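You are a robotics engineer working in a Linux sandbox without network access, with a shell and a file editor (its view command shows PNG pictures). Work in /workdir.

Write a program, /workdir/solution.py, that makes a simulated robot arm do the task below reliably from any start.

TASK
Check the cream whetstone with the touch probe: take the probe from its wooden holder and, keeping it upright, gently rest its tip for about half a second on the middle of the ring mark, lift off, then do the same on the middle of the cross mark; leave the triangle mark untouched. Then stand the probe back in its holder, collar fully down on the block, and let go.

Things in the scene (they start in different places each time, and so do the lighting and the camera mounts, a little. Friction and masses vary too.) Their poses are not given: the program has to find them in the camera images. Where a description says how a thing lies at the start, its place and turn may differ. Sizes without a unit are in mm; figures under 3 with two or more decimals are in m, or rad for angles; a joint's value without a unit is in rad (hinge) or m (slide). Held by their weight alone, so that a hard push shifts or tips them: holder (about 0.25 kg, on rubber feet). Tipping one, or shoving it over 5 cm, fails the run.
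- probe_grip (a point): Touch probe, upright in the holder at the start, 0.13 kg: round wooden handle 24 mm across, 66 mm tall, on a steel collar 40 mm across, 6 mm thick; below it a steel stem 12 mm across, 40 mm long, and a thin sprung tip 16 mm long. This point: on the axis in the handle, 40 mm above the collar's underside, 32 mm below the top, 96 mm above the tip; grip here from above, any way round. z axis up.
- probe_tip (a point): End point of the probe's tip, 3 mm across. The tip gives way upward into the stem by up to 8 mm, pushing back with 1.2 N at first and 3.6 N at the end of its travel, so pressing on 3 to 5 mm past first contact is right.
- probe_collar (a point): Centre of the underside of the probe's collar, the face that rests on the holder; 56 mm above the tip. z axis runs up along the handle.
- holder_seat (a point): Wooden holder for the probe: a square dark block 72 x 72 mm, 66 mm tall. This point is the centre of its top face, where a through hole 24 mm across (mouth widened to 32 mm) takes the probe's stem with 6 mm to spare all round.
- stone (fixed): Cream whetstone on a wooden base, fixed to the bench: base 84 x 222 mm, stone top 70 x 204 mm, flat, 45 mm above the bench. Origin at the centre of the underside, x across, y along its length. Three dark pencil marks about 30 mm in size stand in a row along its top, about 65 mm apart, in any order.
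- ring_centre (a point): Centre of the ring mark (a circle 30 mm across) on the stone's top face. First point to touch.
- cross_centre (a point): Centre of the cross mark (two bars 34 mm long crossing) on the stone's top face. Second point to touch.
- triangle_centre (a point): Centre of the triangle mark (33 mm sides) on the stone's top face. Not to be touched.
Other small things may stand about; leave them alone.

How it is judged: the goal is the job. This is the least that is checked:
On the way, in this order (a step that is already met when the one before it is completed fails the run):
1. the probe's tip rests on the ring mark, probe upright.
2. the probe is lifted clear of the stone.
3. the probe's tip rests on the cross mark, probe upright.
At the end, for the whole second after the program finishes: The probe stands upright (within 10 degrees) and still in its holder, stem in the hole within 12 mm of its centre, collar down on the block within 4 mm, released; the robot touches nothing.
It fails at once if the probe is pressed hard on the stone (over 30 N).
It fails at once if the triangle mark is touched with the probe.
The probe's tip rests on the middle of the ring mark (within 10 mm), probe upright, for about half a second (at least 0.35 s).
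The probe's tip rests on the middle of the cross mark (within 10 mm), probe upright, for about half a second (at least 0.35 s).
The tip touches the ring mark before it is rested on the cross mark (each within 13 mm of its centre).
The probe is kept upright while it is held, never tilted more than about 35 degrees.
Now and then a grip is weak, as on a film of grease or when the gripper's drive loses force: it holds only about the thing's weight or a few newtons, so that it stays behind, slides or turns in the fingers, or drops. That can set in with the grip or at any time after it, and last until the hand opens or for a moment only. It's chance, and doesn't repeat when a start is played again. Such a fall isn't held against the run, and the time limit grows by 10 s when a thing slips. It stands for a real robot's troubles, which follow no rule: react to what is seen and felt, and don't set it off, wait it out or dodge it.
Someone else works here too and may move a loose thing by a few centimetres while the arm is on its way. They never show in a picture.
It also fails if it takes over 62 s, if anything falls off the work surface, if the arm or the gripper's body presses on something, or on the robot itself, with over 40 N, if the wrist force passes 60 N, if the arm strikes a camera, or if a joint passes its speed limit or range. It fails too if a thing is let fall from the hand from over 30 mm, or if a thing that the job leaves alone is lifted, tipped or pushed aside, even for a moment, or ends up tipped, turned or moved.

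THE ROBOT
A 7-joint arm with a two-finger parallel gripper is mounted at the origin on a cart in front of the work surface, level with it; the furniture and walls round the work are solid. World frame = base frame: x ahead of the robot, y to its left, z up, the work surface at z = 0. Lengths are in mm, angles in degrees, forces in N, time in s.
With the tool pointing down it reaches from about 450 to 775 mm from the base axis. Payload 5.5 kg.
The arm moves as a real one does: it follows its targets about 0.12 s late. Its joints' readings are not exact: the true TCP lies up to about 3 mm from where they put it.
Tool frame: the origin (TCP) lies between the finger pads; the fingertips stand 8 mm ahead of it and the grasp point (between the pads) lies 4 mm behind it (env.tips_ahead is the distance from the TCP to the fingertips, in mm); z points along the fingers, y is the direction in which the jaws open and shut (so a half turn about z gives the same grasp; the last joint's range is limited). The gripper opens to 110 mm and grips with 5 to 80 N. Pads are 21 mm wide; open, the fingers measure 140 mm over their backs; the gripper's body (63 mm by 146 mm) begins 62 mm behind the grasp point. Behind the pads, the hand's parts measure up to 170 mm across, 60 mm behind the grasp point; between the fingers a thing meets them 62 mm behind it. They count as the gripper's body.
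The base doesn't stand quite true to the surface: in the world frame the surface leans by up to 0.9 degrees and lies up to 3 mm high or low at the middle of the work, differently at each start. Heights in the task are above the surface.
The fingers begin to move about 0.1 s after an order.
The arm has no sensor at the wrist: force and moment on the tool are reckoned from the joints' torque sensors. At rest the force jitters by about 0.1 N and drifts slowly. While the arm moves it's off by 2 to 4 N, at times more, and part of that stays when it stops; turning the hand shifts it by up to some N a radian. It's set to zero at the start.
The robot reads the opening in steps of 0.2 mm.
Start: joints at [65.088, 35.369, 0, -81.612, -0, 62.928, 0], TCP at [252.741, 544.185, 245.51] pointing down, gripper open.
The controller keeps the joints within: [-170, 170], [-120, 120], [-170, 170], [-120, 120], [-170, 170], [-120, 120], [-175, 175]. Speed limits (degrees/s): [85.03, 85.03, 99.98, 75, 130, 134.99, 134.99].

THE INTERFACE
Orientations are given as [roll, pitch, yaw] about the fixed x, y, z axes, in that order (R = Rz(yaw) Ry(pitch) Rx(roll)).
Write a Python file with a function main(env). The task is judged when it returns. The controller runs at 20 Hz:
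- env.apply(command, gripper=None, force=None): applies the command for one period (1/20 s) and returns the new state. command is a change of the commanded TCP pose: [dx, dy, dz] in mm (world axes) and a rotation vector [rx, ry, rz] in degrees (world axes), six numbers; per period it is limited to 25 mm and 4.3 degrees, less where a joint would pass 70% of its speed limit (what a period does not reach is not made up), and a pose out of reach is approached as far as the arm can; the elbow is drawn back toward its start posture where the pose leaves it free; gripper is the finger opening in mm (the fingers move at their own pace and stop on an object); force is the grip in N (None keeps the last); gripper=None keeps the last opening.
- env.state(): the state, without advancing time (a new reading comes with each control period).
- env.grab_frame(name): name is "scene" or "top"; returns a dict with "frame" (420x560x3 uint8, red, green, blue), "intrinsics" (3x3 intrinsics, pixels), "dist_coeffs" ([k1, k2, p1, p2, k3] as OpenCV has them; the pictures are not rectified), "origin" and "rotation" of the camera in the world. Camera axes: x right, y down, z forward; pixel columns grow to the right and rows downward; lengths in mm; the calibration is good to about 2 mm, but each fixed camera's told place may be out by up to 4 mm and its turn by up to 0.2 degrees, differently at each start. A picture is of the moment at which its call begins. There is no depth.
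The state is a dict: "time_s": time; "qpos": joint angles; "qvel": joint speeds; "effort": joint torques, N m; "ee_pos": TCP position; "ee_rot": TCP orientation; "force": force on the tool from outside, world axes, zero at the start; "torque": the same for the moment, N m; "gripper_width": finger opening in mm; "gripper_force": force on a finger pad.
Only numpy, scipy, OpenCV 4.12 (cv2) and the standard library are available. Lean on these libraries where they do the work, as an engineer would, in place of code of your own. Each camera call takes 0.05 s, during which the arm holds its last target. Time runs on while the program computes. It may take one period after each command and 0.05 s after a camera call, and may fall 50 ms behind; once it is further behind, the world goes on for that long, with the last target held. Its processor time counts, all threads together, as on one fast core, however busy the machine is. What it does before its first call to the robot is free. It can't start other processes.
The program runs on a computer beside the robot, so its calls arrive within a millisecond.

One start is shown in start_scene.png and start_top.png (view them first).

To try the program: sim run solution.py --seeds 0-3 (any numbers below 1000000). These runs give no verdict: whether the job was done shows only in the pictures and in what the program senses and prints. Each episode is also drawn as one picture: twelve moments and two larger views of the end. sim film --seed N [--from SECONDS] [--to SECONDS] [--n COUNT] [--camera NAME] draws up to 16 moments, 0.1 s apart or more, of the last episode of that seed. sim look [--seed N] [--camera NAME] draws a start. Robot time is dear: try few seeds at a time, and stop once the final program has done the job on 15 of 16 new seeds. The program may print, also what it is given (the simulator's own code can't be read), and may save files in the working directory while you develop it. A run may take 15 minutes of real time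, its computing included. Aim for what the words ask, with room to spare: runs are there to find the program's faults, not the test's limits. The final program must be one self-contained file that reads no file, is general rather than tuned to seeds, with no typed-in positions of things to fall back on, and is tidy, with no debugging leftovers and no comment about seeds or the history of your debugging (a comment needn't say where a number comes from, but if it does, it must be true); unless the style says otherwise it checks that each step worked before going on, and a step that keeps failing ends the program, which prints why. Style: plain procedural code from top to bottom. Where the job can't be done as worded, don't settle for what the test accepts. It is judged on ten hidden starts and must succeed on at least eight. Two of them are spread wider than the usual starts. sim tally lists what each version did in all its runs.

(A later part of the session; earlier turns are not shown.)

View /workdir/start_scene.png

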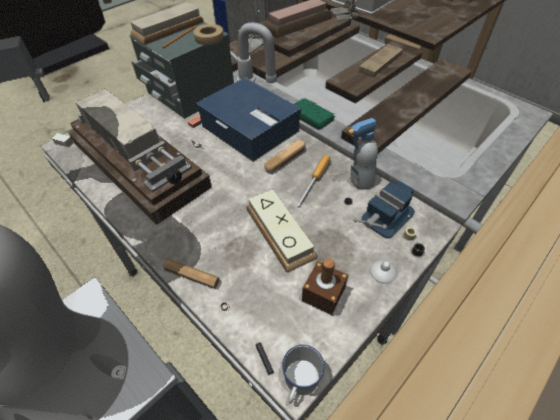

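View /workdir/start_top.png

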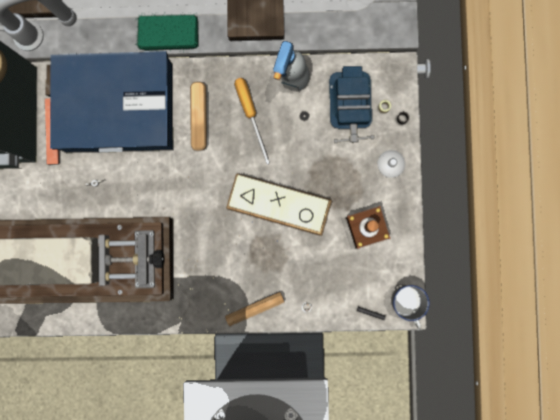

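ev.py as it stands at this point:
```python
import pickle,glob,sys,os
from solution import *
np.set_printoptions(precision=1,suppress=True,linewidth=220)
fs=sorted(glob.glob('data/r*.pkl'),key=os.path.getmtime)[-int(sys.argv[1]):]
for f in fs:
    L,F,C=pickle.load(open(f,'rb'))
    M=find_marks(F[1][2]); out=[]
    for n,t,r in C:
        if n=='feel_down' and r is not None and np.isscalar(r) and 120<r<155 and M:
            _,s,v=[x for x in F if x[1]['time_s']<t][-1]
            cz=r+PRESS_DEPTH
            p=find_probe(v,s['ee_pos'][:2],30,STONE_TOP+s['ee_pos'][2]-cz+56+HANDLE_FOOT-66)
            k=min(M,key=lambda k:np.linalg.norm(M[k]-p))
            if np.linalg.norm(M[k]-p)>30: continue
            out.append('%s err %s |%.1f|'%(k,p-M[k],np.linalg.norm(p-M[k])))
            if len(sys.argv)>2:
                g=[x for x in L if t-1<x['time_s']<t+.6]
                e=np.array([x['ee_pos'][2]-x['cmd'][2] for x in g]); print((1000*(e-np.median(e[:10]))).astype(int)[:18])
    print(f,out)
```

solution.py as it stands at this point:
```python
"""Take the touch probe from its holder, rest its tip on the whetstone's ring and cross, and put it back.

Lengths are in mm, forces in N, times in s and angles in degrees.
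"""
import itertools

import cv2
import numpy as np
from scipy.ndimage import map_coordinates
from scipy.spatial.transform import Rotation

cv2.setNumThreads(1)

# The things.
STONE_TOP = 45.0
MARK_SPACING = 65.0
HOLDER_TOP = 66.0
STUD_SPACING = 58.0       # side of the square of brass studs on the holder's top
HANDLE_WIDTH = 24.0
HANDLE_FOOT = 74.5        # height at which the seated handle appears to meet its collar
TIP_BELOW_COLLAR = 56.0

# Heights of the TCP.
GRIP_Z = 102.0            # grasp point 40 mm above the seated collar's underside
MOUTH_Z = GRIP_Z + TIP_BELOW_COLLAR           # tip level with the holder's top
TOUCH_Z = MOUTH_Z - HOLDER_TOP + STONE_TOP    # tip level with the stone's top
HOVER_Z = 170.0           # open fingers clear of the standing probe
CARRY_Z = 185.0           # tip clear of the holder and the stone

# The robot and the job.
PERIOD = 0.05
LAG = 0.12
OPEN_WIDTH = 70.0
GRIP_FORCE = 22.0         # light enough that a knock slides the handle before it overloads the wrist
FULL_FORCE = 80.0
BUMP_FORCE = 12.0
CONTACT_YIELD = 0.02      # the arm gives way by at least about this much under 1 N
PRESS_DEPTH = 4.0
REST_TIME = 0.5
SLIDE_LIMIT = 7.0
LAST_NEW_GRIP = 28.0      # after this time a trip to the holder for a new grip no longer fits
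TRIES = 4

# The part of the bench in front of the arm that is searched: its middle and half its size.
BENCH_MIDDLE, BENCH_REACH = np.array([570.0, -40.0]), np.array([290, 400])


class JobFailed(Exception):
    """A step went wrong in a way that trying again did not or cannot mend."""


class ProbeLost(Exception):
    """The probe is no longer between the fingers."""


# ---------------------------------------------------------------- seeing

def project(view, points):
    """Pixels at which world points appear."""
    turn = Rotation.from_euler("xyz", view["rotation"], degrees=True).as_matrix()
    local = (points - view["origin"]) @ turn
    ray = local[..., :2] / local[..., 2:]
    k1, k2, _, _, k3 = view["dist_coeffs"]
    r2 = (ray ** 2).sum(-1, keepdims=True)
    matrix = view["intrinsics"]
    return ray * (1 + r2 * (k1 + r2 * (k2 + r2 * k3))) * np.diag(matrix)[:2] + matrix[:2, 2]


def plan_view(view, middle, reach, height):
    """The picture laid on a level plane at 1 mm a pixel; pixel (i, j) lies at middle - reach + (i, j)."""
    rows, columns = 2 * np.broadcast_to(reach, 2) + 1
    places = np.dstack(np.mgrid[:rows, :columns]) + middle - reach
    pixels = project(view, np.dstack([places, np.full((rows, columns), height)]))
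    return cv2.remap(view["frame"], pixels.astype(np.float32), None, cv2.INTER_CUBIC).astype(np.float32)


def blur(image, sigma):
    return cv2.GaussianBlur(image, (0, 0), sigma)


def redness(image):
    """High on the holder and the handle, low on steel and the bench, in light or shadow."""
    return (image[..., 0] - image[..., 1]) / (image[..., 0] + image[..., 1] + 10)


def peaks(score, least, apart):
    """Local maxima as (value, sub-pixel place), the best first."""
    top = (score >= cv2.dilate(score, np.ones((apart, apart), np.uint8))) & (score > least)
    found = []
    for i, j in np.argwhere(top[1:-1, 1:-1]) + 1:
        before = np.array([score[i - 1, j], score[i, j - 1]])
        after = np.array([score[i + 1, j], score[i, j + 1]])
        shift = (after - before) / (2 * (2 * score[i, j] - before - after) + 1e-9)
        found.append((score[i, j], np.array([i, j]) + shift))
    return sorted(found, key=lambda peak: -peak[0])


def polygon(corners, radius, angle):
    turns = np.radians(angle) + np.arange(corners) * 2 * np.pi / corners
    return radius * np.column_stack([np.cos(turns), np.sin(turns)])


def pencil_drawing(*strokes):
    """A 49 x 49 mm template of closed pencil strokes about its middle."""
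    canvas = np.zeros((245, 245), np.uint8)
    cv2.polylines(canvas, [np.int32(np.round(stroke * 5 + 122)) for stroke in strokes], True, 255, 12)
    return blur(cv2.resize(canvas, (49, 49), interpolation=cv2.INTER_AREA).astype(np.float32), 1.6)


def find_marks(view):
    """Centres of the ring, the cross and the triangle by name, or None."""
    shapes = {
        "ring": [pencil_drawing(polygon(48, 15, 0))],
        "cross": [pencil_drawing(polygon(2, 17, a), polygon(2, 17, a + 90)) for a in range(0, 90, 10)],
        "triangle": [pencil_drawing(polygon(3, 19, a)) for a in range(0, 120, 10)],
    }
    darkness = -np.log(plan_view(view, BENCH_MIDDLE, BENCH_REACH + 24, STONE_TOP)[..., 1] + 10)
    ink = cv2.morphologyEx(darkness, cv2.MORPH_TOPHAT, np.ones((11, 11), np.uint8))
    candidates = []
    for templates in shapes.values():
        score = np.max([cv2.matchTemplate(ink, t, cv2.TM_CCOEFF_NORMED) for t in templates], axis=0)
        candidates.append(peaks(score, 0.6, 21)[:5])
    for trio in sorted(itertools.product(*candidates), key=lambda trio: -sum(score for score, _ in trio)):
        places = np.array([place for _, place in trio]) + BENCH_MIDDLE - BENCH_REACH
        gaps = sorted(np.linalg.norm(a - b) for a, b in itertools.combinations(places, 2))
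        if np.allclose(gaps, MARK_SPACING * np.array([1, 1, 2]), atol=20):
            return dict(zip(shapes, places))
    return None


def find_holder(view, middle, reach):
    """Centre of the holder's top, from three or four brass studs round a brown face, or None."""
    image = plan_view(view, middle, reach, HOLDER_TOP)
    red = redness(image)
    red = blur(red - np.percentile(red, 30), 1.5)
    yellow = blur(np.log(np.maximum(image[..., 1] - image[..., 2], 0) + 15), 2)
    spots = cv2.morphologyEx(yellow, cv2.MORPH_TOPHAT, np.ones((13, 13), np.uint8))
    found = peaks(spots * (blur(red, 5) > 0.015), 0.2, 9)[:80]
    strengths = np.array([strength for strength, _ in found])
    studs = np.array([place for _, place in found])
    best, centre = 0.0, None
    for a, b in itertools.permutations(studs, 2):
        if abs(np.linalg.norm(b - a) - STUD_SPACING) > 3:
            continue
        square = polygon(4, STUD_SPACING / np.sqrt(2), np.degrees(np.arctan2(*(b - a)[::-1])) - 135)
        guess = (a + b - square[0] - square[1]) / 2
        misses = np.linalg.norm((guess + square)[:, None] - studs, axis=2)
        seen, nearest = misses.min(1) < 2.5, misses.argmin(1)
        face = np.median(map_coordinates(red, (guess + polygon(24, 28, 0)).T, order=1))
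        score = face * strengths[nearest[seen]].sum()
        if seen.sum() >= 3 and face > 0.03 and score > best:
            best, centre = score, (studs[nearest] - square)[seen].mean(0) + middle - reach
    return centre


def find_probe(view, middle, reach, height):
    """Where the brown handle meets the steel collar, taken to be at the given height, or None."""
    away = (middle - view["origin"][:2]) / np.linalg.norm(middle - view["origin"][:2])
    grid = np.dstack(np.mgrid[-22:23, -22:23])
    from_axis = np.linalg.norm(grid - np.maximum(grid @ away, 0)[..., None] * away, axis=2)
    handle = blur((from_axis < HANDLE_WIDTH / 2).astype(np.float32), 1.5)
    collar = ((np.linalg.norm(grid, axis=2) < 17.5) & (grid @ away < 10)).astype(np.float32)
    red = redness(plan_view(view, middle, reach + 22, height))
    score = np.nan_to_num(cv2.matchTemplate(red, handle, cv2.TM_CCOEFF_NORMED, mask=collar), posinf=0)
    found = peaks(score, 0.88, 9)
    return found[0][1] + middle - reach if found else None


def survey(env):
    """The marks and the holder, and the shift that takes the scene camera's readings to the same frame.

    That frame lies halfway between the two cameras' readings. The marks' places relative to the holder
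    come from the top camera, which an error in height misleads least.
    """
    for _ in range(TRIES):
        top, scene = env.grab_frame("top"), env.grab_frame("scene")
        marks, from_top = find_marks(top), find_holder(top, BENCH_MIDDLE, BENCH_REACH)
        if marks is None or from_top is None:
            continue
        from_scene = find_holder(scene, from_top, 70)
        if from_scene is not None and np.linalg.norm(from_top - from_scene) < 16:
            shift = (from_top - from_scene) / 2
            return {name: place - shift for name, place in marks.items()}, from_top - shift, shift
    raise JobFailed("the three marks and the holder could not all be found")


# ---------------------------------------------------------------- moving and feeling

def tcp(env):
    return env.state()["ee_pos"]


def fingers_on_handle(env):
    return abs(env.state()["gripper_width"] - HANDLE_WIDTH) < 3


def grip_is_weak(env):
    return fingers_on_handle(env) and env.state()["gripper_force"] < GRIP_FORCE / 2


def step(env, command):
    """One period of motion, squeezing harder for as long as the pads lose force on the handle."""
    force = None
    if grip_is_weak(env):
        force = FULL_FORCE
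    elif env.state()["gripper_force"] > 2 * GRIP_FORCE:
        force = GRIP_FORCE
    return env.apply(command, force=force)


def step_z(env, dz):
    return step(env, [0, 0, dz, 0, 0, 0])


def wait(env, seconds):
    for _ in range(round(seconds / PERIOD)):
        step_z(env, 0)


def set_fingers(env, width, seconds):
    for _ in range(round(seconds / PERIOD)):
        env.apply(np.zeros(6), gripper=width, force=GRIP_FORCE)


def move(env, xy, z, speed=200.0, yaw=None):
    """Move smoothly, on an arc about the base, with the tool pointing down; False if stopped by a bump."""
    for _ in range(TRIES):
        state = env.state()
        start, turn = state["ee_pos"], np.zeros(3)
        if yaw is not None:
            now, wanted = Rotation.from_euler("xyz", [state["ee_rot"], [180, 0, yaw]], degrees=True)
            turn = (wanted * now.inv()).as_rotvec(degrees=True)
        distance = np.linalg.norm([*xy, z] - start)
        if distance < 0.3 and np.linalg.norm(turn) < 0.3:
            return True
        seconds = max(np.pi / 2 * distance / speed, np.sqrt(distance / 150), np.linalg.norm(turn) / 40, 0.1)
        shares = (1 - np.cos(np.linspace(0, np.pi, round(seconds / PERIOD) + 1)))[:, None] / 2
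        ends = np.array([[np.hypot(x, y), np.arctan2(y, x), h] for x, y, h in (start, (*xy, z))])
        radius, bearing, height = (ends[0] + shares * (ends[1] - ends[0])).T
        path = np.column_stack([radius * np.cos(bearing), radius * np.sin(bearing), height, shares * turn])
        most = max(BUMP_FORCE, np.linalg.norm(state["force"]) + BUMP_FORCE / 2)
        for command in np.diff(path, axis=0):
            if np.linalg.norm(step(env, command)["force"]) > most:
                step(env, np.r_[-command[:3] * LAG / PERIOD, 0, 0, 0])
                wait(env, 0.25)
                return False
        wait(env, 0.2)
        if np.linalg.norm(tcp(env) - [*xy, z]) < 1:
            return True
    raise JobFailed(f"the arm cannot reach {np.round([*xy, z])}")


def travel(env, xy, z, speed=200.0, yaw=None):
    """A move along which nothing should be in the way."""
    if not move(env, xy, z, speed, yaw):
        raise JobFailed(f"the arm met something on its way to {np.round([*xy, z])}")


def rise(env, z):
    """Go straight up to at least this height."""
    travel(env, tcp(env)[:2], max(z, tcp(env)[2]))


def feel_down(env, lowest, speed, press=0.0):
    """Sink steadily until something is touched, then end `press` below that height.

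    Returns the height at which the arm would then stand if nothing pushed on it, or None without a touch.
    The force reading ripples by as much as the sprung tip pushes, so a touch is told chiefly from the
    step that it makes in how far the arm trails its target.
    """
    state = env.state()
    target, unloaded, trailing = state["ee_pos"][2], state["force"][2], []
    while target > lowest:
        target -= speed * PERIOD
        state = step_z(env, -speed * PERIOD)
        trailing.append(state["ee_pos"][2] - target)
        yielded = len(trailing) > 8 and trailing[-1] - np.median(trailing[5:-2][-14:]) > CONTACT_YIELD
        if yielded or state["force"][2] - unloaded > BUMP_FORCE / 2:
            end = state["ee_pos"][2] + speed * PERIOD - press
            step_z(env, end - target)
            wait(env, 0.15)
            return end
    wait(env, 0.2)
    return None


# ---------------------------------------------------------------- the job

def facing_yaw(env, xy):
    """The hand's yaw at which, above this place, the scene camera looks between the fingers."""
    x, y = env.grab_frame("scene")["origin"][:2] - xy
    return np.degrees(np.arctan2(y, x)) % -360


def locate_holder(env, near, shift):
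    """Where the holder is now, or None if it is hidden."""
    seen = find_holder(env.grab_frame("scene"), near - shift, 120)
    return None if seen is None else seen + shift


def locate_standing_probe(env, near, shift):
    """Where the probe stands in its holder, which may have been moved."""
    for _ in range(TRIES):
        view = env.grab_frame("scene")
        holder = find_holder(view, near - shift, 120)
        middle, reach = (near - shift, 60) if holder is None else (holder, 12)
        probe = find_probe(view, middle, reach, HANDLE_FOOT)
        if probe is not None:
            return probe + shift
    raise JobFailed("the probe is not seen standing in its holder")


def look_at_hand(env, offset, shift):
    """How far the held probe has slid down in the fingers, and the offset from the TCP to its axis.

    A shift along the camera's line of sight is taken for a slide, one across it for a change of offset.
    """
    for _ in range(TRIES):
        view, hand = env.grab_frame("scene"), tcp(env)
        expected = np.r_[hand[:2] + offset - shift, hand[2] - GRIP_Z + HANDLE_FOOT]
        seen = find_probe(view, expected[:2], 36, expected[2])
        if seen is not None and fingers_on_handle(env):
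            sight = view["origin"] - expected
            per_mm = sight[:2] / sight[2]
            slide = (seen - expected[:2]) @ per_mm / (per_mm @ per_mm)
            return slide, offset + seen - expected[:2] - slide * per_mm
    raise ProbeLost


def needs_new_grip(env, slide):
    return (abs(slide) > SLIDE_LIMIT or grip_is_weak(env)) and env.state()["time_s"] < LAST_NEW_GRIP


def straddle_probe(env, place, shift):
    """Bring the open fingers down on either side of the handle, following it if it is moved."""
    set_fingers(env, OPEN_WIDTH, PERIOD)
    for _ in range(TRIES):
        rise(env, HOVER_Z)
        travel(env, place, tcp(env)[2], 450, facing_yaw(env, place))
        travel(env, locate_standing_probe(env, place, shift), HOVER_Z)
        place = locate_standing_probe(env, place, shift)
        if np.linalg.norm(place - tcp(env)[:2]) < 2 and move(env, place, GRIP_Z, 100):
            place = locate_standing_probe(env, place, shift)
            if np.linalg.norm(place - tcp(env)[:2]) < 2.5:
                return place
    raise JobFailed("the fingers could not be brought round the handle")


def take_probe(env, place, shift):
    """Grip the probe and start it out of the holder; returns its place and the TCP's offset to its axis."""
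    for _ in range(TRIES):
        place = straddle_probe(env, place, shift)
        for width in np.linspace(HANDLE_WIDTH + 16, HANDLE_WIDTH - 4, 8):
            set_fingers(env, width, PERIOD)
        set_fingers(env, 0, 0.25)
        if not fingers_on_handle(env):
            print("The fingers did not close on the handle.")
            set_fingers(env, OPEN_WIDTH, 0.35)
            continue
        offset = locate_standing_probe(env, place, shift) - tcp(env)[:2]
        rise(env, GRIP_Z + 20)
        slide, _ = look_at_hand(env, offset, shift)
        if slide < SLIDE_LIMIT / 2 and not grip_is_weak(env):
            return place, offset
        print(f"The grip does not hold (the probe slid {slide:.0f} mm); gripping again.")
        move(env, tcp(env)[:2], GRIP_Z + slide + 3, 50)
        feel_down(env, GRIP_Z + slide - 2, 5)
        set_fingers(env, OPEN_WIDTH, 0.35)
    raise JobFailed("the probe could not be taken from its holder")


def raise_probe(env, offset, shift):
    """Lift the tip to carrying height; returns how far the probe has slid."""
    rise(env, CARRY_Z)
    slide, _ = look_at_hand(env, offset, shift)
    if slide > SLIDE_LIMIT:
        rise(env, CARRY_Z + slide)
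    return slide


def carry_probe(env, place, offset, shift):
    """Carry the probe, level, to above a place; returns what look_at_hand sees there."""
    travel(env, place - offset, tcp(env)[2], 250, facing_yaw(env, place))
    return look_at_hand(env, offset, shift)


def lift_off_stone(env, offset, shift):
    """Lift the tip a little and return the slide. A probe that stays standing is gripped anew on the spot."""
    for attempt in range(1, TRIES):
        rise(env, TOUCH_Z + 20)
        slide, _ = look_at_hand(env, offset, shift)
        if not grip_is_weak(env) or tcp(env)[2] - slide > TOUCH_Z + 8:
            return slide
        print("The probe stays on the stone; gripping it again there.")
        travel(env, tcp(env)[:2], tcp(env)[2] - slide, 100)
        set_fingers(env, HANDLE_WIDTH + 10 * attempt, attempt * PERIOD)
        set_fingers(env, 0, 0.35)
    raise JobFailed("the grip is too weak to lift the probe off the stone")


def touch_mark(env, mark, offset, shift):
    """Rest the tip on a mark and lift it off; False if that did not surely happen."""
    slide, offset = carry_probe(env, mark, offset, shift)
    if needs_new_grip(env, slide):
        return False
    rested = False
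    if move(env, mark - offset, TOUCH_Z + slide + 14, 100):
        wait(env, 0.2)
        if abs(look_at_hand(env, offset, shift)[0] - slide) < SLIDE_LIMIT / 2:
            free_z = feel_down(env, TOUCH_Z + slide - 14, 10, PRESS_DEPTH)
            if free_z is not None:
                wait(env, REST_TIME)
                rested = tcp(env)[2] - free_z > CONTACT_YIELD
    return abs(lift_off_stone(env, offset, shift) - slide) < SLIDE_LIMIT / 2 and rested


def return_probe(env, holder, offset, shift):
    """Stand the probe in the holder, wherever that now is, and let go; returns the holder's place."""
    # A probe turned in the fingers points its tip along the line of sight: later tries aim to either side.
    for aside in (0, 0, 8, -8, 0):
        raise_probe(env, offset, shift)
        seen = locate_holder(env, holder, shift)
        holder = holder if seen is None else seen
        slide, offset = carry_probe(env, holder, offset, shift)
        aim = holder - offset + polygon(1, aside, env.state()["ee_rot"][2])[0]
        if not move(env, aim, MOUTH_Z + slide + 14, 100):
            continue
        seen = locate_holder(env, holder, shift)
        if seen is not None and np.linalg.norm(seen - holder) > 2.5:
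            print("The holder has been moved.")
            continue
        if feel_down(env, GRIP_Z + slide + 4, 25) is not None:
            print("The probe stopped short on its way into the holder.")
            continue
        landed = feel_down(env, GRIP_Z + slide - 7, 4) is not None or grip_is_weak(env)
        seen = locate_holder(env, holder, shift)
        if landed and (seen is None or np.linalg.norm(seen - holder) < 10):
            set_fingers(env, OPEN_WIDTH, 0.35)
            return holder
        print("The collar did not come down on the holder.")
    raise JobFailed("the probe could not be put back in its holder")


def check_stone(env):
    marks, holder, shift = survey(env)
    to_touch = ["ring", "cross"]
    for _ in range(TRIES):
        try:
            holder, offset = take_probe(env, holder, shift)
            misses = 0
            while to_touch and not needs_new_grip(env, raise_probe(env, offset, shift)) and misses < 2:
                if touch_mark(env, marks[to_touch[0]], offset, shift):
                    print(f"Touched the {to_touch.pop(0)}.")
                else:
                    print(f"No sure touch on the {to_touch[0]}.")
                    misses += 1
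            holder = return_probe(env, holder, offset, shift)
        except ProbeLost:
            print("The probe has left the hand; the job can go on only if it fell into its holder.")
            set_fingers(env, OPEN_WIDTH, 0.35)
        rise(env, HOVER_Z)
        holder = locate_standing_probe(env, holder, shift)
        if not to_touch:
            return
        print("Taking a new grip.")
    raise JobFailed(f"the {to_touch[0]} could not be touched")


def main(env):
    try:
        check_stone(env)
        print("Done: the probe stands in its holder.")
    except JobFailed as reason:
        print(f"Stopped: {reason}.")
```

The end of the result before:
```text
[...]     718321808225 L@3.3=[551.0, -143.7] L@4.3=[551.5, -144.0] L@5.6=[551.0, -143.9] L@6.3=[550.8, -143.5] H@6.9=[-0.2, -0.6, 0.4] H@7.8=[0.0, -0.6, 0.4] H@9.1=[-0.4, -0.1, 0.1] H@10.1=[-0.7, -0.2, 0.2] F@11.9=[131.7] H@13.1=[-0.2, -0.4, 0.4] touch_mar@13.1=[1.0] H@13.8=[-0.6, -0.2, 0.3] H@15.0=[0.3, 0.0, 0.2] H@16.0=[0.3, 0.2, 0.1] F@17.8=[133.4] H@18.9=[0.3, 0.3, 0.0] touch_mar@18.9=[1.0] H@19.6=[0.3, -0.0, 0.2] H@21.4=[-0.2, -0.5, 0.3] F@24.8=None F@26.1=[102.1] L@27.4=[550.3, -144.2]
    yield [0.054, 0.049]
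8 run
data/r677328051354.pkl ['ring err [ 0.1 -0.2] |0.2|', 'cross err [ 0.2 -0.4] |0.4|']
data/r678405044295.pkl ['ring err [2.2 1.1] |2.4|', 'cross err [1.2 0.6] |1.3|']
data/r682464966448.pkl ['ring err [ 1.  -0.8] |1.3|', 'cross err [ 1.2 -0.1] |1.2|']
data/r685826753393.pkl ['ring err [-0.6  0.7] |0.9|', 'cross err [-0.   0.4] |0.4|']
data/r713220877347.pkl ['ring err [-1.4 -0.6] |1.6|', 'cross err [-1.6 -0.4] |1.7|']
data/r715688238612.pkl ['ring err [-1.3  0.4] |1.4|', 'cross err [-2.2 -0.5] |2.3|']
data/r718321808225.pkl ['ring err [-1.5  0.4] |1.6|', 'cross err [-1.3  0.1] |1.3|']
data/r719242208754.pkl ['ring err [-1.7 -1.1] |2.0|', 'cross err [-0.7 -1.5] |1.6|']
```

```bash
cd /workdir; sed -i 's/^LAST_NEW_GRIP = 28.0/LAST_NEW_GRIP = 24.0/' solution.py
cat > inj_base.py <<'E'
import sys; sys.path.insert(0,'/workdir')
import numpy as np, solution as S, dev
def run(env,mode):
    if mode=='holder':
        sv=S.survey; S.survey=lambda e:(lambda r:(r[0],r[1]+[30,-30],r[2]))(sv(e))
        lh=S.locate_holder; n=[0]
        def f(e,near,sh):
            n[0]+=1; r=lh(e,near,sh)
            return r+[-25,25] if n[0]==1 else (r+[0,24] if n[0] in(3,4) else r)
        S.locate_holder=f
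        return dev.main(env)
    t0,ticks,width=mode
    class I:
        tips_ahead=8; left=None
        def state(s): return env.state()
        def grab_frame(s,n): return env.grab_frame(n)
        def apply(s,c,gripper=None,force=None):
            if s.left is None and env.state()['time_s']>t0: s.left=ticks
            if s.left:
                if gripper and gripper>28: s.left=0
                else:
                    s.left-=1; gripper=width if s.left else 0
            return env.apply(c,gripper=gripper,force=force)
    dev.main(I())
E
mk(){ printf "import sys; sys.path.insert(0,'/workdir')\nimport inj_base\ndef main(env): inj_base.run(env,$2)\n" > $1; }
mk i1.py "'holder'"; mk i2.py "(8.6,3,24.3)"; mk i3.py "(12.6,999,23.99)"; mk i4.py "(23.6,3,24.3)"
for i in 1 2 3 4; do sim run i$i.py --seeds 25 | sed 's/locate_st/L/g;s/look_at_h/H/g;s/feel_down/F/g'; done
```

```text
seed 25: ran (37.51 s, 0.26 s of it while the program computed)
  peaks (forces smoothed over 0.04 s; joint_speed as a share of its limit): {'wrist_N': 10.65, 'joint_speed': 0.51}
  printed:
    Touched the ring.
    Touched the cross.
    The holder has been moved.
    The probe stopped short on its way into the holder.
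    The probe stopped short on its way into the holder.
    Done: the probe stands in its holder.
    791414995105 L@3.6=[498.3, -188.9] L@4.6=[498.3, -188.9] L@5.9=[498.1, -189.2] L@6.6=[497.0, -187.4] H@7.2=[-0.2, -1.3, 1.5] H@8.1=[-0.2, -1.2, 1.3] H@9.7=[0.1, -1.5, 1.6] H@10.7=[0.2, -1.6, 1.6] F@12.7=[131.2] H@13.8=[0.1, -1.5, 1.6] touch_mar@13.8=[1.0] H@14.5=[0.2, -1.3, 1.4] H@15.5=[0.9, -1.5, 1.6] H@16.5=[0.2, -1.5, 1.5] F@18.5=[131.0] H@19.7=[0.2, -1.3, 1.4] touch_mar@19.7=[1.0] H@20.4=[1.0, -1.5, 1.6] H@22.4=[-0.6, -1.6, 1.7] H@23.5=[-0.1, -1.6, 1.8] H@24.2=[-0.2, -1.3, 1.4] F@25.7=[157.1] H@26.4=[-0.1, -1.6, 1.8] H@27.2=[-0.1, -1.4, 1.5] F@28.9=[152.1] H@29.6=[-0.3, -1.4, 1.6] H@30.2=[-0.0, -1.3, 1.4] F@33.6=None F@34.9=[101.9] L@36.2=[502.4, -184.3]
    yield [0.072, 0.08, 26.162, 30.844]
seed 25 drawn, picture: /workdir/pics/film_47_25.png
1 run
seed 25: ran (43.83 s, 0.23 s of it while the program computed)
  peaks (forces smoothed over 0.04 s; joint_speed as a share of its limit): {'wrist_N': 6.0, 'joint_speed': 0.52}
  printed:
    No sure touch on the ring.
    Taking a new grip.
    Touched the ring.
    Touched the cross.
    Done: the probe stands in its holder.
    843975530290 L@3.4=[498.3, -188.8] L@4.3=[498.2, -188.9] L@5.6=[498.0, -189.1] L@6.3=[496.8, -187.3] H@6.9=[-0.0, -1.7, 1.9] H@7.8=[-0.1, -1.4, 1.6] H@9.5=[17.2, -1.4, 1.5] touch_mar@9.5=[0.0] H@9.5=[17.2, -1.5, 1.6] H@10.1=[17.6, -1.3, 1.4] H@12.1=[16.9, -1.4, 1.6] F@15.5=None F@16.6=[119.7] L@17.9=[496.3, -188.8] L@18.4=[496.2, -188.9] L@18.4=[496.3, -188.8] L@19.7=[496.1, -189.1] L@20.4=[495.2, -186.5] H@21.0=[0.2, -0.7, 1.9] H@21.9=[0.9, -0.9, 2.0] H@23.6=[0.8, -0.8, 2.1] H@24.5=[1.3, -1.2, 2.4] F@26.6=[131.0] H@27.7=[1.3, -0.8, 2.0] touch_mar@27.7=[1.0] H@28.4=[0.8, -0.9, 2.2] H@29.4=[0.8, -0.7, 2.0] H@30.4=[1.0, -0.9, 2.2] F@32.5=[130.4] H@33.6=[1.1, -0.7, 2.0] touch_mar@33.6=[1.0] H@34.3=[1.6, -0.7, 2.0] H@36.5=[0.1, -0.8, 1.9] F@39.9=None F@41.2=[101.9] L@42.5=[495.1, -188.9]
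    WEAK 3 [(8.78, 0.2), (8.83, 0.1), (8.88, 80.0)] (8.88, 80.0)
    yield [0.067, 0.086]
seed 25 drawn, picture: /workdir/pics/film_48_25.png
1 run
seed 25: ran (30.97 s, 0.27 s of it while the program computed)
  peaks (forces smoothed over 0.04 s; joint_speed as a share of its limit): {'wrist_N': 6.93, 'joint_speed': 0.52}
  printed:
    The probe stays on the stone; gripping it again there.
    Touched the ring.
    Touched the cross.
    Done: the probe stands in its holder.
    877683617010 L@3.4=[498.3, -188.9] L@4.4=[498.2, -189.0] L@5.7=[498.3, -189.3] L@6.4=[496.5, -187.1] H@7.0=[-0.1, -1.6, 1.8] H@7.9=[-0.7, -1.4, 1.6] H@9.5=[0.6, -1.4, 1.7] H@10.5=[0.1, -1.4, 1.7] F@12.5=[131.2] H@13.6=[20.7, -1.3, 1.6] H@15.2=[1.4, -1.5, 1.7] touch_mar@15.2=[1.0] H@15.9=[1.8, -1.3, 1.5] H@16.9=[1.8, -1.5, 1.7] H@17.8=[1.9, -1.5, 1.8] F@19.8=[132.4] H@21.0=[1.7, -1.4, 1.6] touch_mar@21.0=[1.0] H@21.7=[1.8, -1.5, 1.7] H@23.8=[0.7, -1.5, 1.6] F@27.2=None F@28.4=[103.4] L@29.7=[496.4, -188.9]
    WEAK 27 [(12.82, 3.1), (12.87, 1.6), (12.92, 1.3), (12.97, 1.2), (13.02, 1.2), (13.07, 1.3), (13.12, 1.4), (13.17, 1.1), (13.22, 0.3), (13.27, 0.1)] (14.17, 0.1)
    yield [0.078, 0.076]
seed 25 drawn, picture: /workdir/pics/film_49_25.png
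1 run
seed 25: ran (32.29 s, 0.24 s of it while the program computed)
  peaks (forces smoothed over 0.04 s; joint_speed as a share of its limit): {'wrist_N': 4.14, 'joint_speed': 0.52}
  printed:
    Touched the ring.
    Touched the cross.
    The probe stopped short on its way into the holder.
    Done: the probe stands in its holder.
    913561552901 L@3.4=[498.2, -188.9] L@4.3=[498.2, -188.9] L@5.6=[498.0, -189.1] L@6.3=[496.8, -187.2] H@6.9=[0.1, -1.7, 2.0] H@7.8=[-0.1, -1.3, 1.5] H@9.5=[1.1, -1.3, 1.5] H@10.4=[1.0, -1.7, 1.8] F@12.5=[131.2] H@13.6=[1.2, -1.6, 1.7] touch_mar@13.6=[1.0] H@14.3=[1.1, -1.2, 1.5] H@15.3=[1.3, -1.4, 1.6] H@16.3=[0.1, -1.5, 1.7] F@18.4=[130.9] H@19.5=[1.3, -1.3, 1.5] touch_mar@19.5=[1.0] H@20.2=[1.2, -1.3, 1.6] H@22.4=[0.2, -1.6, 1.8] F@24.0=[153.6] H@24.7=[27.4, -1.5, 1.7] H@25.5=[27.5, -1.4, 1.6] F@28.9=None F@29.8=[131.0] L@31.0=[496.0, -189.3]
    WEAK 3 [(23.79, 0.0), (23.84, 0.0), (23.89, 80.0)] (23.89, 80.0)
    yield [0.069, 0.074, 29.418, 0.363]
seed 25 drawn, picture: /workdir/pics/film_50_25.png
1 run
```

View /workdir/pics/film_47_25.png

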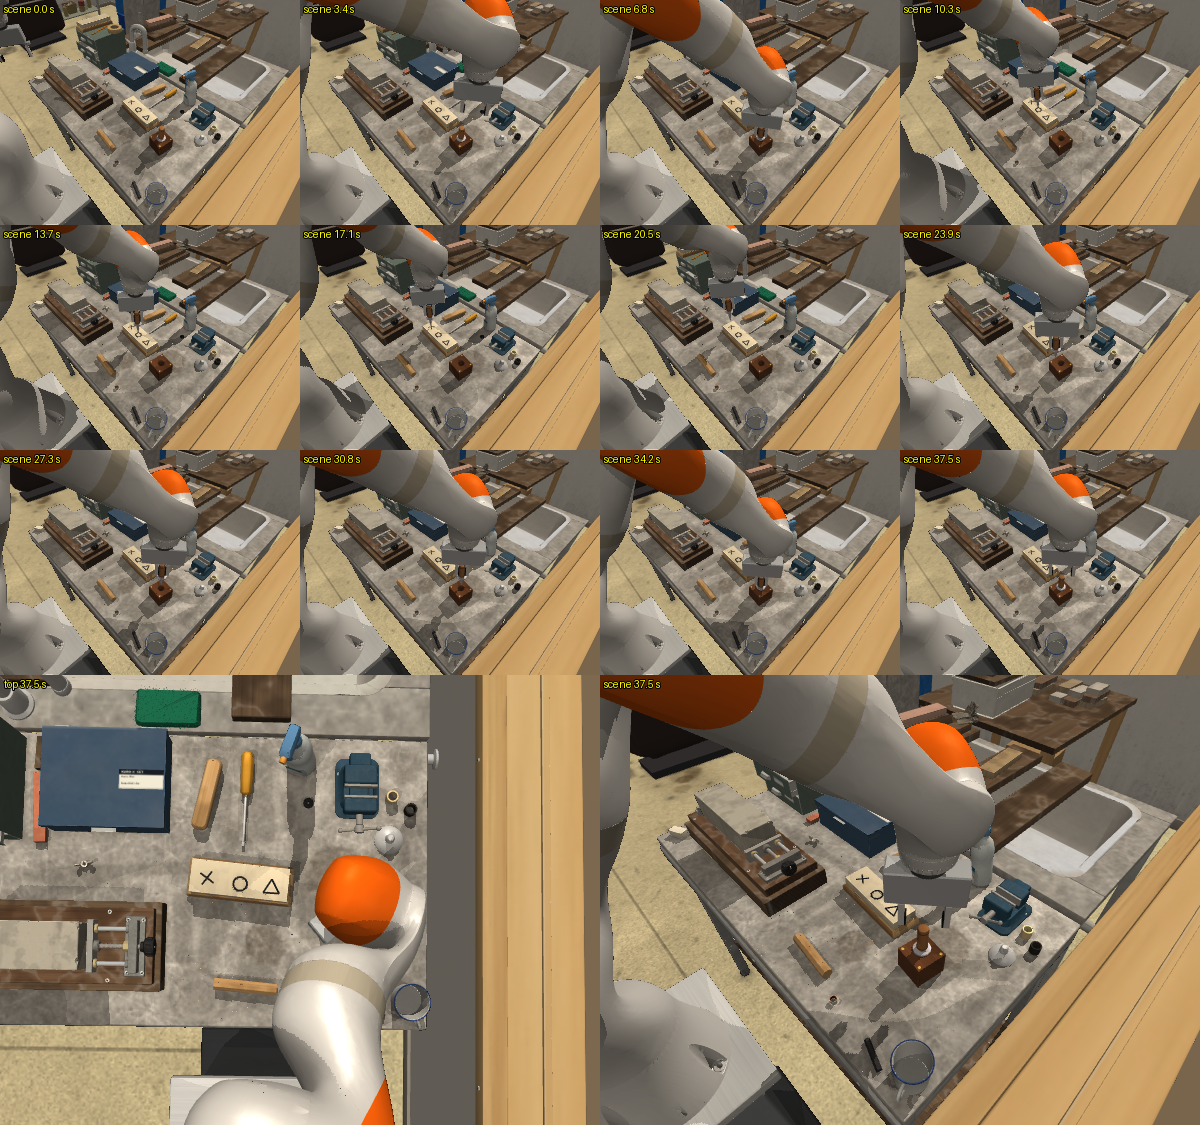

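```bash
cd /workdir; cat > t6.py <<'E'
import pickle,glob,os,solution as S,numpy as np
from solution import *
P=S.peaks; last=[]
def pk(sc,l,a):
    last.append(float(sc.max())); return P(sc,l,a)
S.peaks=pk
held=[];empty=[];nh=0;tot=0;dev=[]
for f in sorted(glob.glob('data/r*.pkl'),key=os.path.getmtime)[6:]:
    L,F,C=pickle.load(open(f,'rb'))
    h=C[0][2][1]-C[0][2][2]
    for n,s,v in F[2:]:
        p=s['ee_pos']; H=find_holder(v,h,120); tot+=1
        if H is None: nh+=1; print('no holder',f,round(s['time_s'],1),p.round(),h.round())
        else: dev.append(np.linalg.norm(H-h))
        if 21<s['gripper_width']<27:
            find_probe(v,p[:2],36,p[2]-GRIP_Z+HANDLE_FOOT); held.append((round(last[-1],3),f,round(s['time_s'],1)))
            if np.linalg.norm(p[:2]-h)>130:
                find_probe(v,h,12,HANDLE_FOOT); a=last[-1]; find_probe(v,h,60,HANDLE_FOOT); empty.append((a,last[-1]))
print(sorted(held)[:6],np.max(empty,0),nh,tot,np.sort(dev)[-12:].round(1))
E
python3 t6.py; sed -n 1,60p solution.py
```

```text
no holder data/r713220877347.pkl 6.4 [ 427. -314.  102.] [ 426. -318.]
[(0.921, 'data/r913561552901.pkl', 29.8), (0.927, 'data/r359370281753.pkl', 9.8), (0.935, 'data/r359370281753.pkl', 13.9), (0.936, 'data/r791414995105.pkl', 20.4), (0.936, 'data/r913561552901.pkl', 25.4), (0.937, 'data/r791414995105.pkl', 19.6)] [0.47068852 0.80918229] 1 505 [43.3 43.3 43.3 43.3 43.4 43.4 43.4 43.4 43.4 43.4 43.4 43.4]
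"""Take the touch probe from its holder, rest its tip on the whetstone's ring and cross, and put it back.

Lengths are in mm, forces in N, times in s and angles in degrees.
"""
import itertools

import cv2
import numpy as np
from scipy.ndimage import map_coordinates
from scipy.spatial.transform import Rotation

cv2.setNumThreads(1)

# The things.
STONE_TOP = 45.0
MARK_SPACING = 65.0
HOLDER_TOP = 66.0
STUD_SPACING = 58.0       # side of the square of brass studs on the holder's top
HANDLE_WIDTH = 24.0
HANDLE_FOOT = 74.5        # height at which the seated handle appears to meet its collar
TIP_BELOW_COLLAR = 56.0

# Heights of the TCP.
GRIP_Z = 102.0            # grasp point 40 mm above the seated collar's underside
MOUTH_Z = GRIP_Z + TIP_BELOW_COLLAR           # tip level with the holder's top
TOUCH_Z = MOUTH_Z - HOLDER_TOP + STONE_TOP    # tip level with the stone's top
HOVER_Z = 170.0           # open fingers clear of the standing probe
CARRY_Z = 185.0           # tip clear of the holder and the stone

# The robot and the job.
PERIOD = 0.05
LAG = 0.12
OPEN_WIDTH = 70.0
GRIP_FORCE = 22.0         # light enough that a knock slides the handle before it overloads the wrist
FULL_FORCE = 80.0
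BUMP_FORCE = 12.0
CONTACT_YIELD = 0.02      # the arm gives way by at least about this much under 1 N
PRESS_DEPTH = 4.0
REST_TIME = 0.5
SLIDE_LIMIT = 7.0
LAST_NEW_GRIP = 24.0      # after this time a trip to the holder for a new grip no longer fits
TRIES = 4

# The part of the bench in front of the arm that is searched: its middle and half its size.
BENCH_MIDDLE, BENCH_REACH = np.array([570.0, -40.0]), np.array([290, 400])


class JobFailed(Exception):
    """A step went wrong in a way that trying again did not or cannot mend."""


class ProbeLost(Exception):
    """The probe is no longer between the fingers."""


# ---------------------------------------------------------------- seeing

def project(view, points):
    """Pixels at which world points appear."""
    turn = Rotation.from_euler("xyz", view["rotation"], degrees=True).as_matrix()
```

```bash
cd /workdir; python3 - <<'E'
s=open('solution.py').read()
def rep(a,b):
    global s
    assert s.count(a)==1,a
    s=s.replace(a,b)
rep("def find_probe(view, middle, reach, height):","def find_probe(view, middle, reach, height, least_match=0.72):")
rep("peaks(score, 0.88, 9)","peaks(score, least_match, 9)")
rep('''        middle, reach = (near - shift, 60) if holder is None else (holder, 12)
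        probe = find_probe(view, middle, reach, HANDLE_FOOT)
''','''        if holder is None:
            probe = find_probe(view, near - shift, 60, HANDLE_FOOT, least_match=0.88)
        else:
            probe = find_probe(view, holder, 12, HANDLE_FOOT)
''')
rep('''        if seen is not None and fingers_on_handle(env):
''','''        if not fingers_on_handle(env):
            raise ProbeLost
        if seen is not None:
''')
rep('''            return slide, offset + seen - expected[:2] - slide * per_mm
    raise ProbeLost
''','''            return slide, offset + seen - expected[:2] - slide * per_mm
        wait(env, 0.15)
    raise JobFailed("the fingers hold something, but the probe is not seen hanging from them")
''')
rep(" % -360","")
open('solution.py','w').write(s)
E
sim run solution.py --seeds 100-107 | grep -v drawn
```

```text
seed 100: ran (28.52 s, 0.28 s of it while the program computed)
  peaks (forces smoothed over 0.04 s; joint_speed as a share of its limit): {'wrist_N': 9.67, 'joint_speed': 0.54}
  printed:
    Touched the ring.
    Touched the cross.
    Done: the probe stands in its holder.
seed 101: ran (29.72 s, 0.28 s of it while the program computed)
  peaks (forces smoothed over 0.04 s; joint_speed as a share of its limit): {'wrist_N': 11.77, 'joint_speed': 0.52}
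  printed:
    Touched the ring.
    Touched the cross.
    Done: the probe stands in its holder.
seed 102: ran (29.83 s, 0.28 s of it while the program computed)
  peaks (forces smoothed over 0.04 s; joint_speed as a share of its limit): {'wrist_N': 7.23, 'joint_speed': 0.51}
  printed:
    Touched the ring.
    Touched the cross.
    Done: the probe stands in its holder.
seed 103: ran (28.67 s, 0.33 s of it while the program computed)
  peaks (forces smoothed over 0.04 s; joint_speed as a share of its limit): {'wrist_N': 9.11, 'joint_speed': 0.52}
  printed:
    Touched the ring.
    Touched the cross.
    Done: the probe stands in its holder.
seed 104: ran (29.84 s, 0.24 s of it while the program computed)
  peaks (forces smoothed over 0.04 s; joint_speed as a share of its limit): {'wrist_N': 9.19, 'joint_speed': 0.54}
  printed:
    Touched the ring.
    Touched the cross.
    Done: the probe stands in its holder.
seed 105: ran (29.05 s, 0.25 s of it while the program computed)
  peaks (forces smoothed over 0.04 s; joint_speed as a share of its limit): {'wrist_N': 9.33, 'joint_speed': 0.52}
  printed:
    Touched the ring.
    Touched the cross.
    Done: the probe stands in its holder.
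seed 106: ran (28.81 s, 0.26 s of it while the program computed)
  peaks (forces smoothed over 0.04 s; joint_speed as a share of its limit): {'wrist_N': 7.05, 'joint_speed': 0.53}
  printed:
    Touched the ring.
    Touched the cross.
    Done: the probe stands in its holder.
seed 107: ran (29.75 s, 0.25 s of it while the program computed)
  peaks (forces smoothed over 0.04 s; joint_speed as a share of its limit): {'wrist_N': 10.45, 'joint_speed': 0.54}
  printed:
    Touched the ring.
    Touched the cross.
    Done: the probe stands in its holder.
8 run
```

```bash
cd /workdir; sim run solution.py --seeds 108-115 | grep -v drawn; sim tally | tail -15; python3 - <<'E'
import cv2,glob,numpy as np
t=[]
for s in range(100,116):
    im=cv2.imread(glob.glob(f'pics/film_*_{s}.png')[-1]); c=im[675+130:675+400,600+190:600+480].copy(); cv2.putText(c,str(s),(4,18),0,.6,(0,255,255),2); t.append(cv2.resize(c,None,fx=1.4,fy=1.4))
cv2.imwrite('pics/ends.png',np.vstack([np.hstack(t[i:i+4]) for i in range(0,16,4)]))
E
```

View /workdir/pics/ends.png

```text
seed 108: ran (28.37 s, 0.28 s of it while the program computed)
  peaks (forces smoothed over 0.04 s; joint_speed as a share of its limit): {'wrist_N': 2.5, 'joint_speed': 0.52}
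  printed:
    Touched the ring.
    Touched the cross.
    Done: the probe stands in its holder.
seed 109: ran (29.6 s, 0.3 s of it while the program computed)
  peaks (forces smoothed over 0.04 s; joint_speed as a share of its limit): {'wrist_N': 9.97, 'joint_speed': 0.53}
  printed:
    Touched the ring.
    Touched the cross.
    Done: the probe stands in its holder.
seed 110: ran (29.58 s, 0.28 s of it while the program computed)
  peaks (forces smoothed over 0.04 s; joint_speed as a share of its limit): {'wrist_N': 5.11, 'joint_speed': 0.5}
  printed:
    Touched the ring.
    Touched the cross.
    Done: the probe stands in its holder.
seed 111: ran (30.85 s, 0.3 s of it while the program computed)
  peaks (forces smoothed over 0.04 s; joint_speed as a share of its limit): {'wrist_N': 8.11, 'joint_speed': 0.51}
  printed:
    Touched the ring.
    Touched the cross.
    Done: the probe stands in its holder.
seed 112: ran (30.14 s, 0.24 s of it while the program computed)
  peaks (forces smoothed over 0.04 s; joint_speed as a share of its limit): {'wrist_N': 9.01, 'joint_speed': 0.5}
  printed:
    Touched the ring.
    Touched the cross.
    Done: the probe stands in its holder.
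seed 113: ran (28.48 s, 0.23 s of it while the program computed)
  peaks (forces smoothed over 0.04 s; joint_speed as a share of its limit): {'wrist_N': 13.36, 'joint_speed': 0.53}
  printed:
    Touched the ring.
    Touched the cross.
    Done: the probe stands in its holder.
seed 114: ran (29.46 s, 0.26 s of it while the program computed)
  peaks (forces smoothed over 0.04 s; joint_speed as a share of its limit): {'wrist_N': 3.89, 'joint_speed': 0.51}
  printed:
    Touched the ring.
    Touched the cross.
    Done: the probe stands in its holder.
seed 115: ran (31.3 s, 0.3 s of it while the program computed)
  peaks (forces smoothed over 0.04 s; joint_speed as a share of its limit): {'wrist_N': 10.12, 'joint_speed': 0.53}
  printed:
    Touched the ring.
    Touched the cross.
    Done: the probe stands in its holder.
8 run
version 1, cap.py: 2 runs, on seeds 0-1; peak wrist force 0 N, highest fall 0 mm, largest shift of a thing to be left alone 0 mm
version 2, cap.py: 14 runs, on seeds 2-15; peak wrist force 0 N, highest fall 0 mm, largest shift of a thing to be left alone 0 mm
version 3, ex.py: 2 runs, on seeds 0-1; peak wrist force 27 N, highest fall 0 mm, largest shift of a thing to be left alone 0 mm
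version 4, dev.py: 6 runs, on seeds 2-7; peak wrist force 18 N, highest fall 0 mm, largest shift of a thing to be left alone 0 mm
version 5, dev.py: 8 runs, on seeds 8-15; peak wrist force 17 N, highest fall 0 mm, largest shift of a thing to be left alone 0 mm
version 6, dev.py: 6 runs, on seeds 16-21; peak wrist force 4 N, highest fall 0 mm, largest shift of a thing to be left alone 0 mm
version 7, dev.py: 8 runs, on seeds 20-27; peak wrist force 10 N, highest fall 0 mm, largest shift of a thing to be left alone 0 mm
version 8, i1.py: 1 runs, on seeds 25; peak wrist force 11 N, highest fall 0 mm, largest shift of a thing to be left alone 0 mm
version 9, i2.py: 1 runs, on seeds 25; peak wrist force 6 N, highest fall 0 mm, largest shift of a thing to be left alone 0 mm
version 10, i3.py: 1 runs, on seeds 25; peak wrist force 7 N, highest fall 0 mm, largest shift of a thing to be left alone 0 mm
version 11, i4.py: 1 runs, on seeds 25; peak wrist force 4 N, highest fall 9 mm, largest shift of a thing to be left alone 0 mm
version 12, solution.py as it stands: 16 runs, on seeds 100-115; peak wrist force 13 N, highest fall 0 mm, largest shift of a thing to be left alone 0 mm
```

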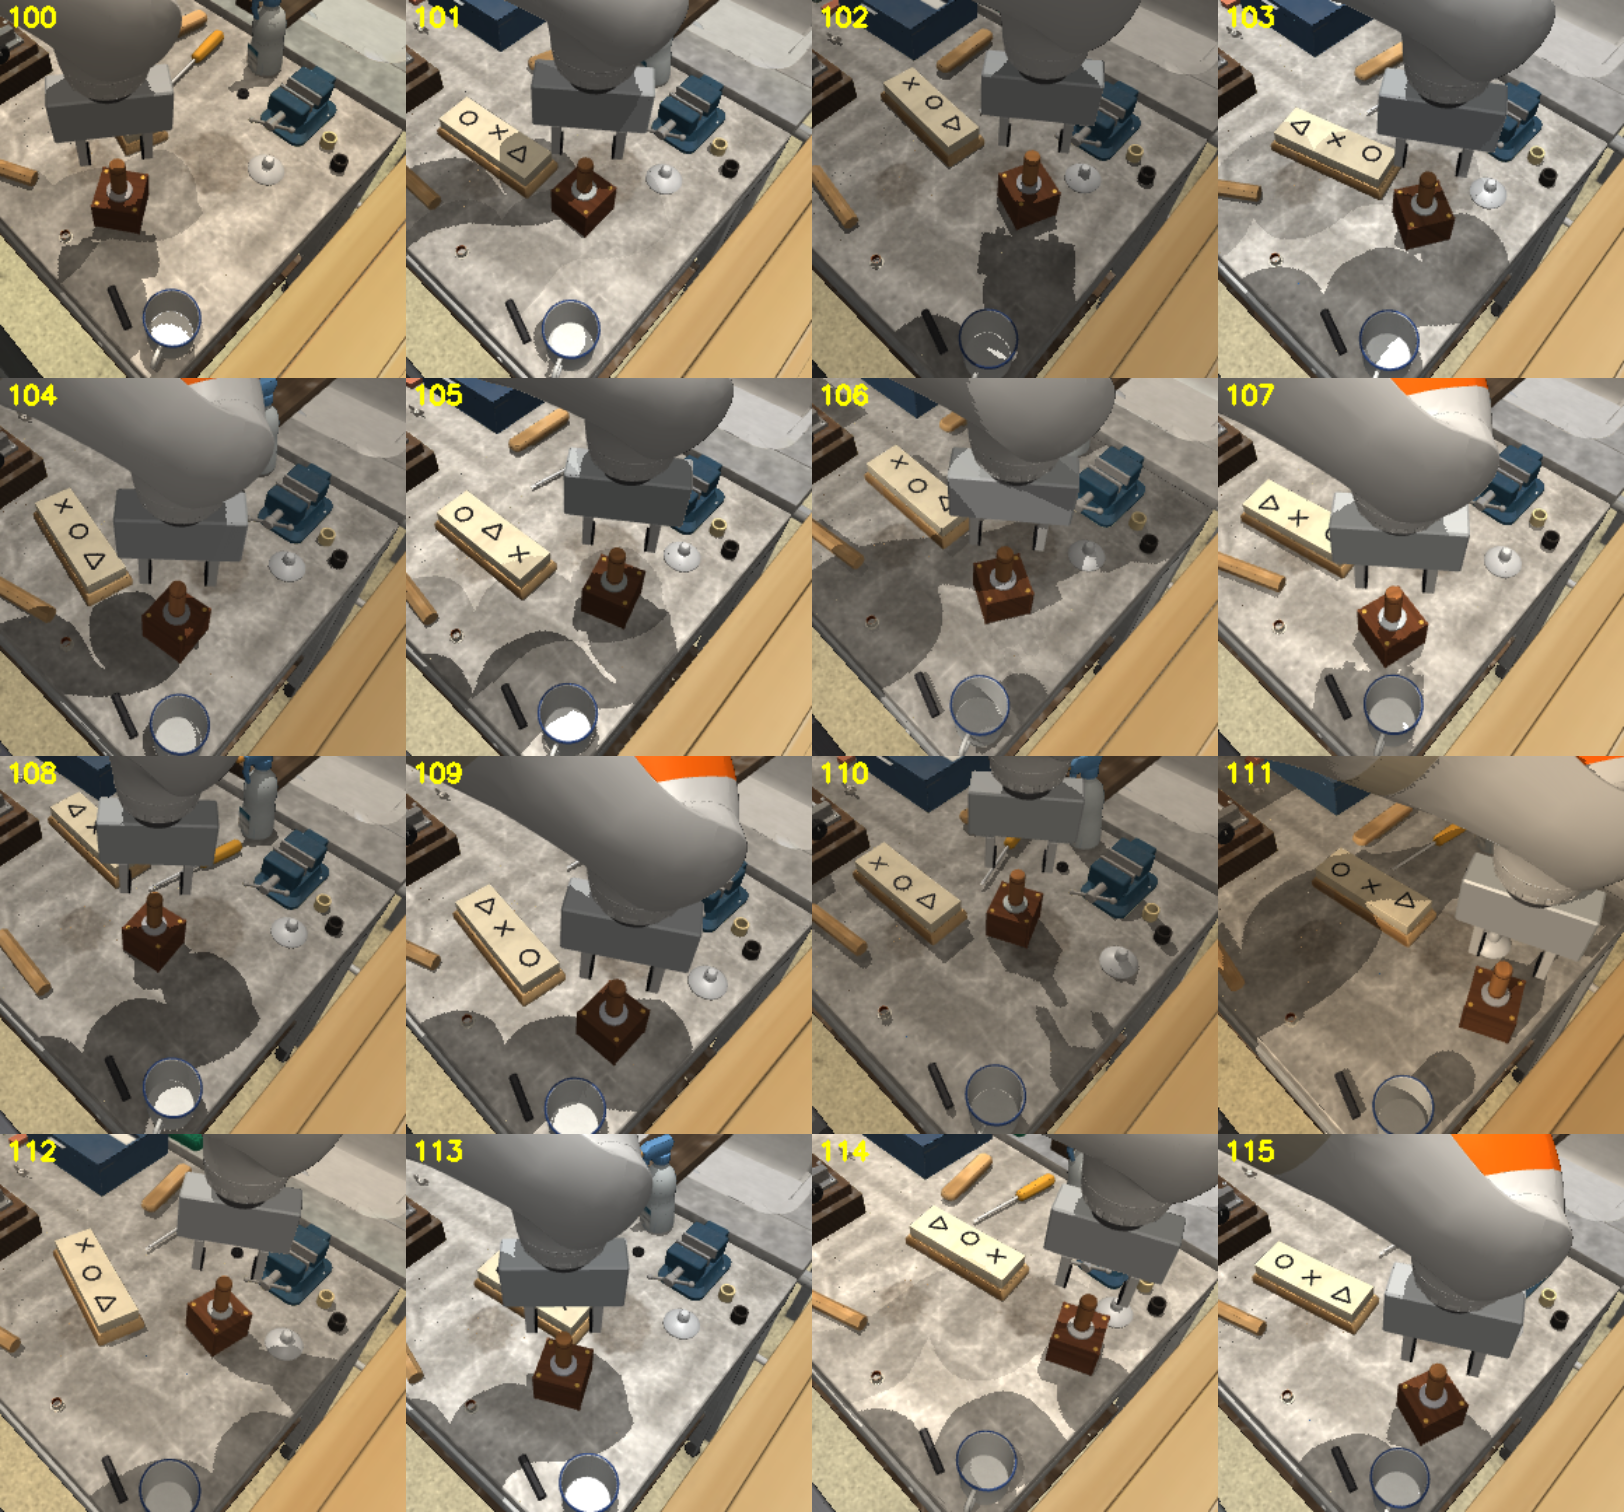

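```bash
cd /workdir; sim film --seed 111 --from 12 --to 21 --n 16; cp "$(ls -t pics/part_*111.png | head -1)" pics/touch.png; rm -f i[1-4].py inj_base.py t[1-6].py m.py m2.py; python3 -m py_compile solution.py && wc -l solution.py
```

View /workdir/pics/touch.png

```text
picture: /workdir/pics/part_1_111.png
479 solution.py
```

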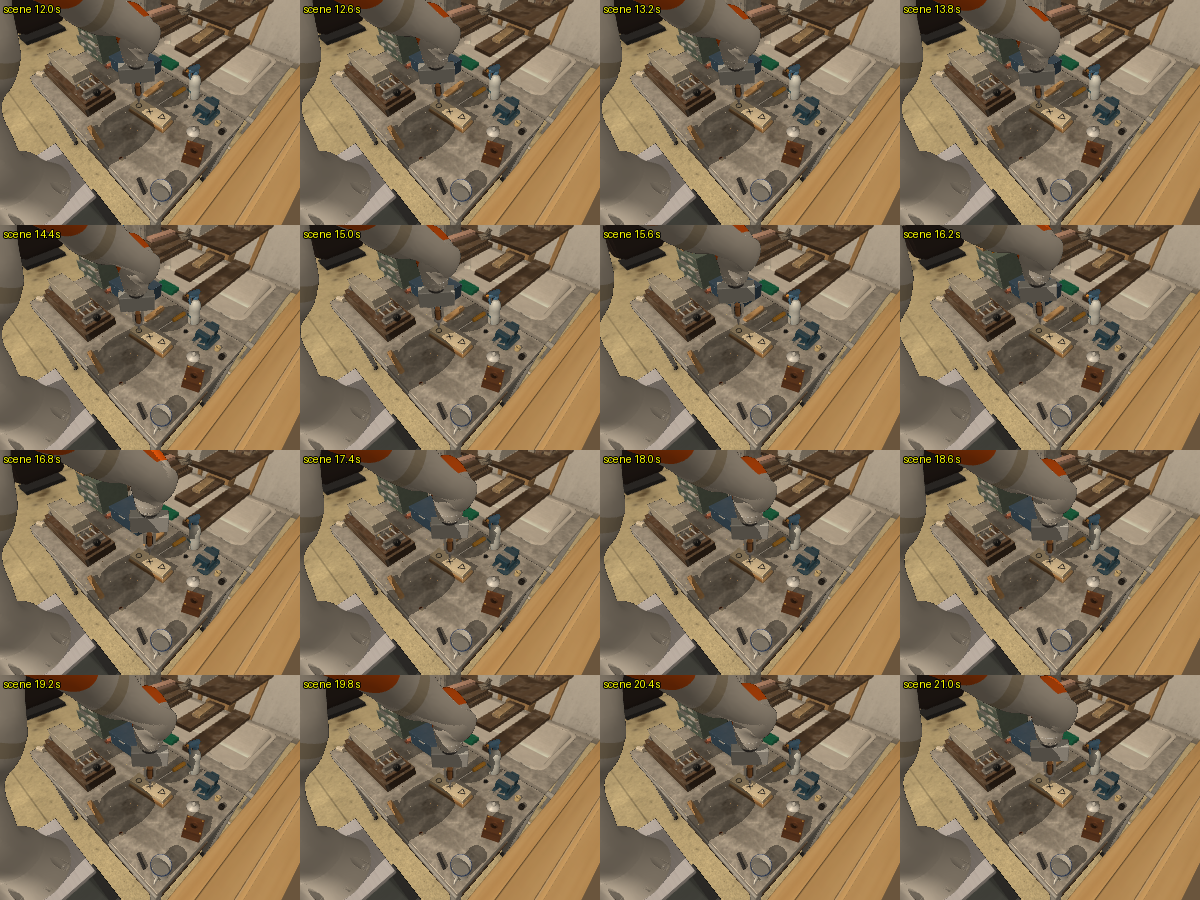

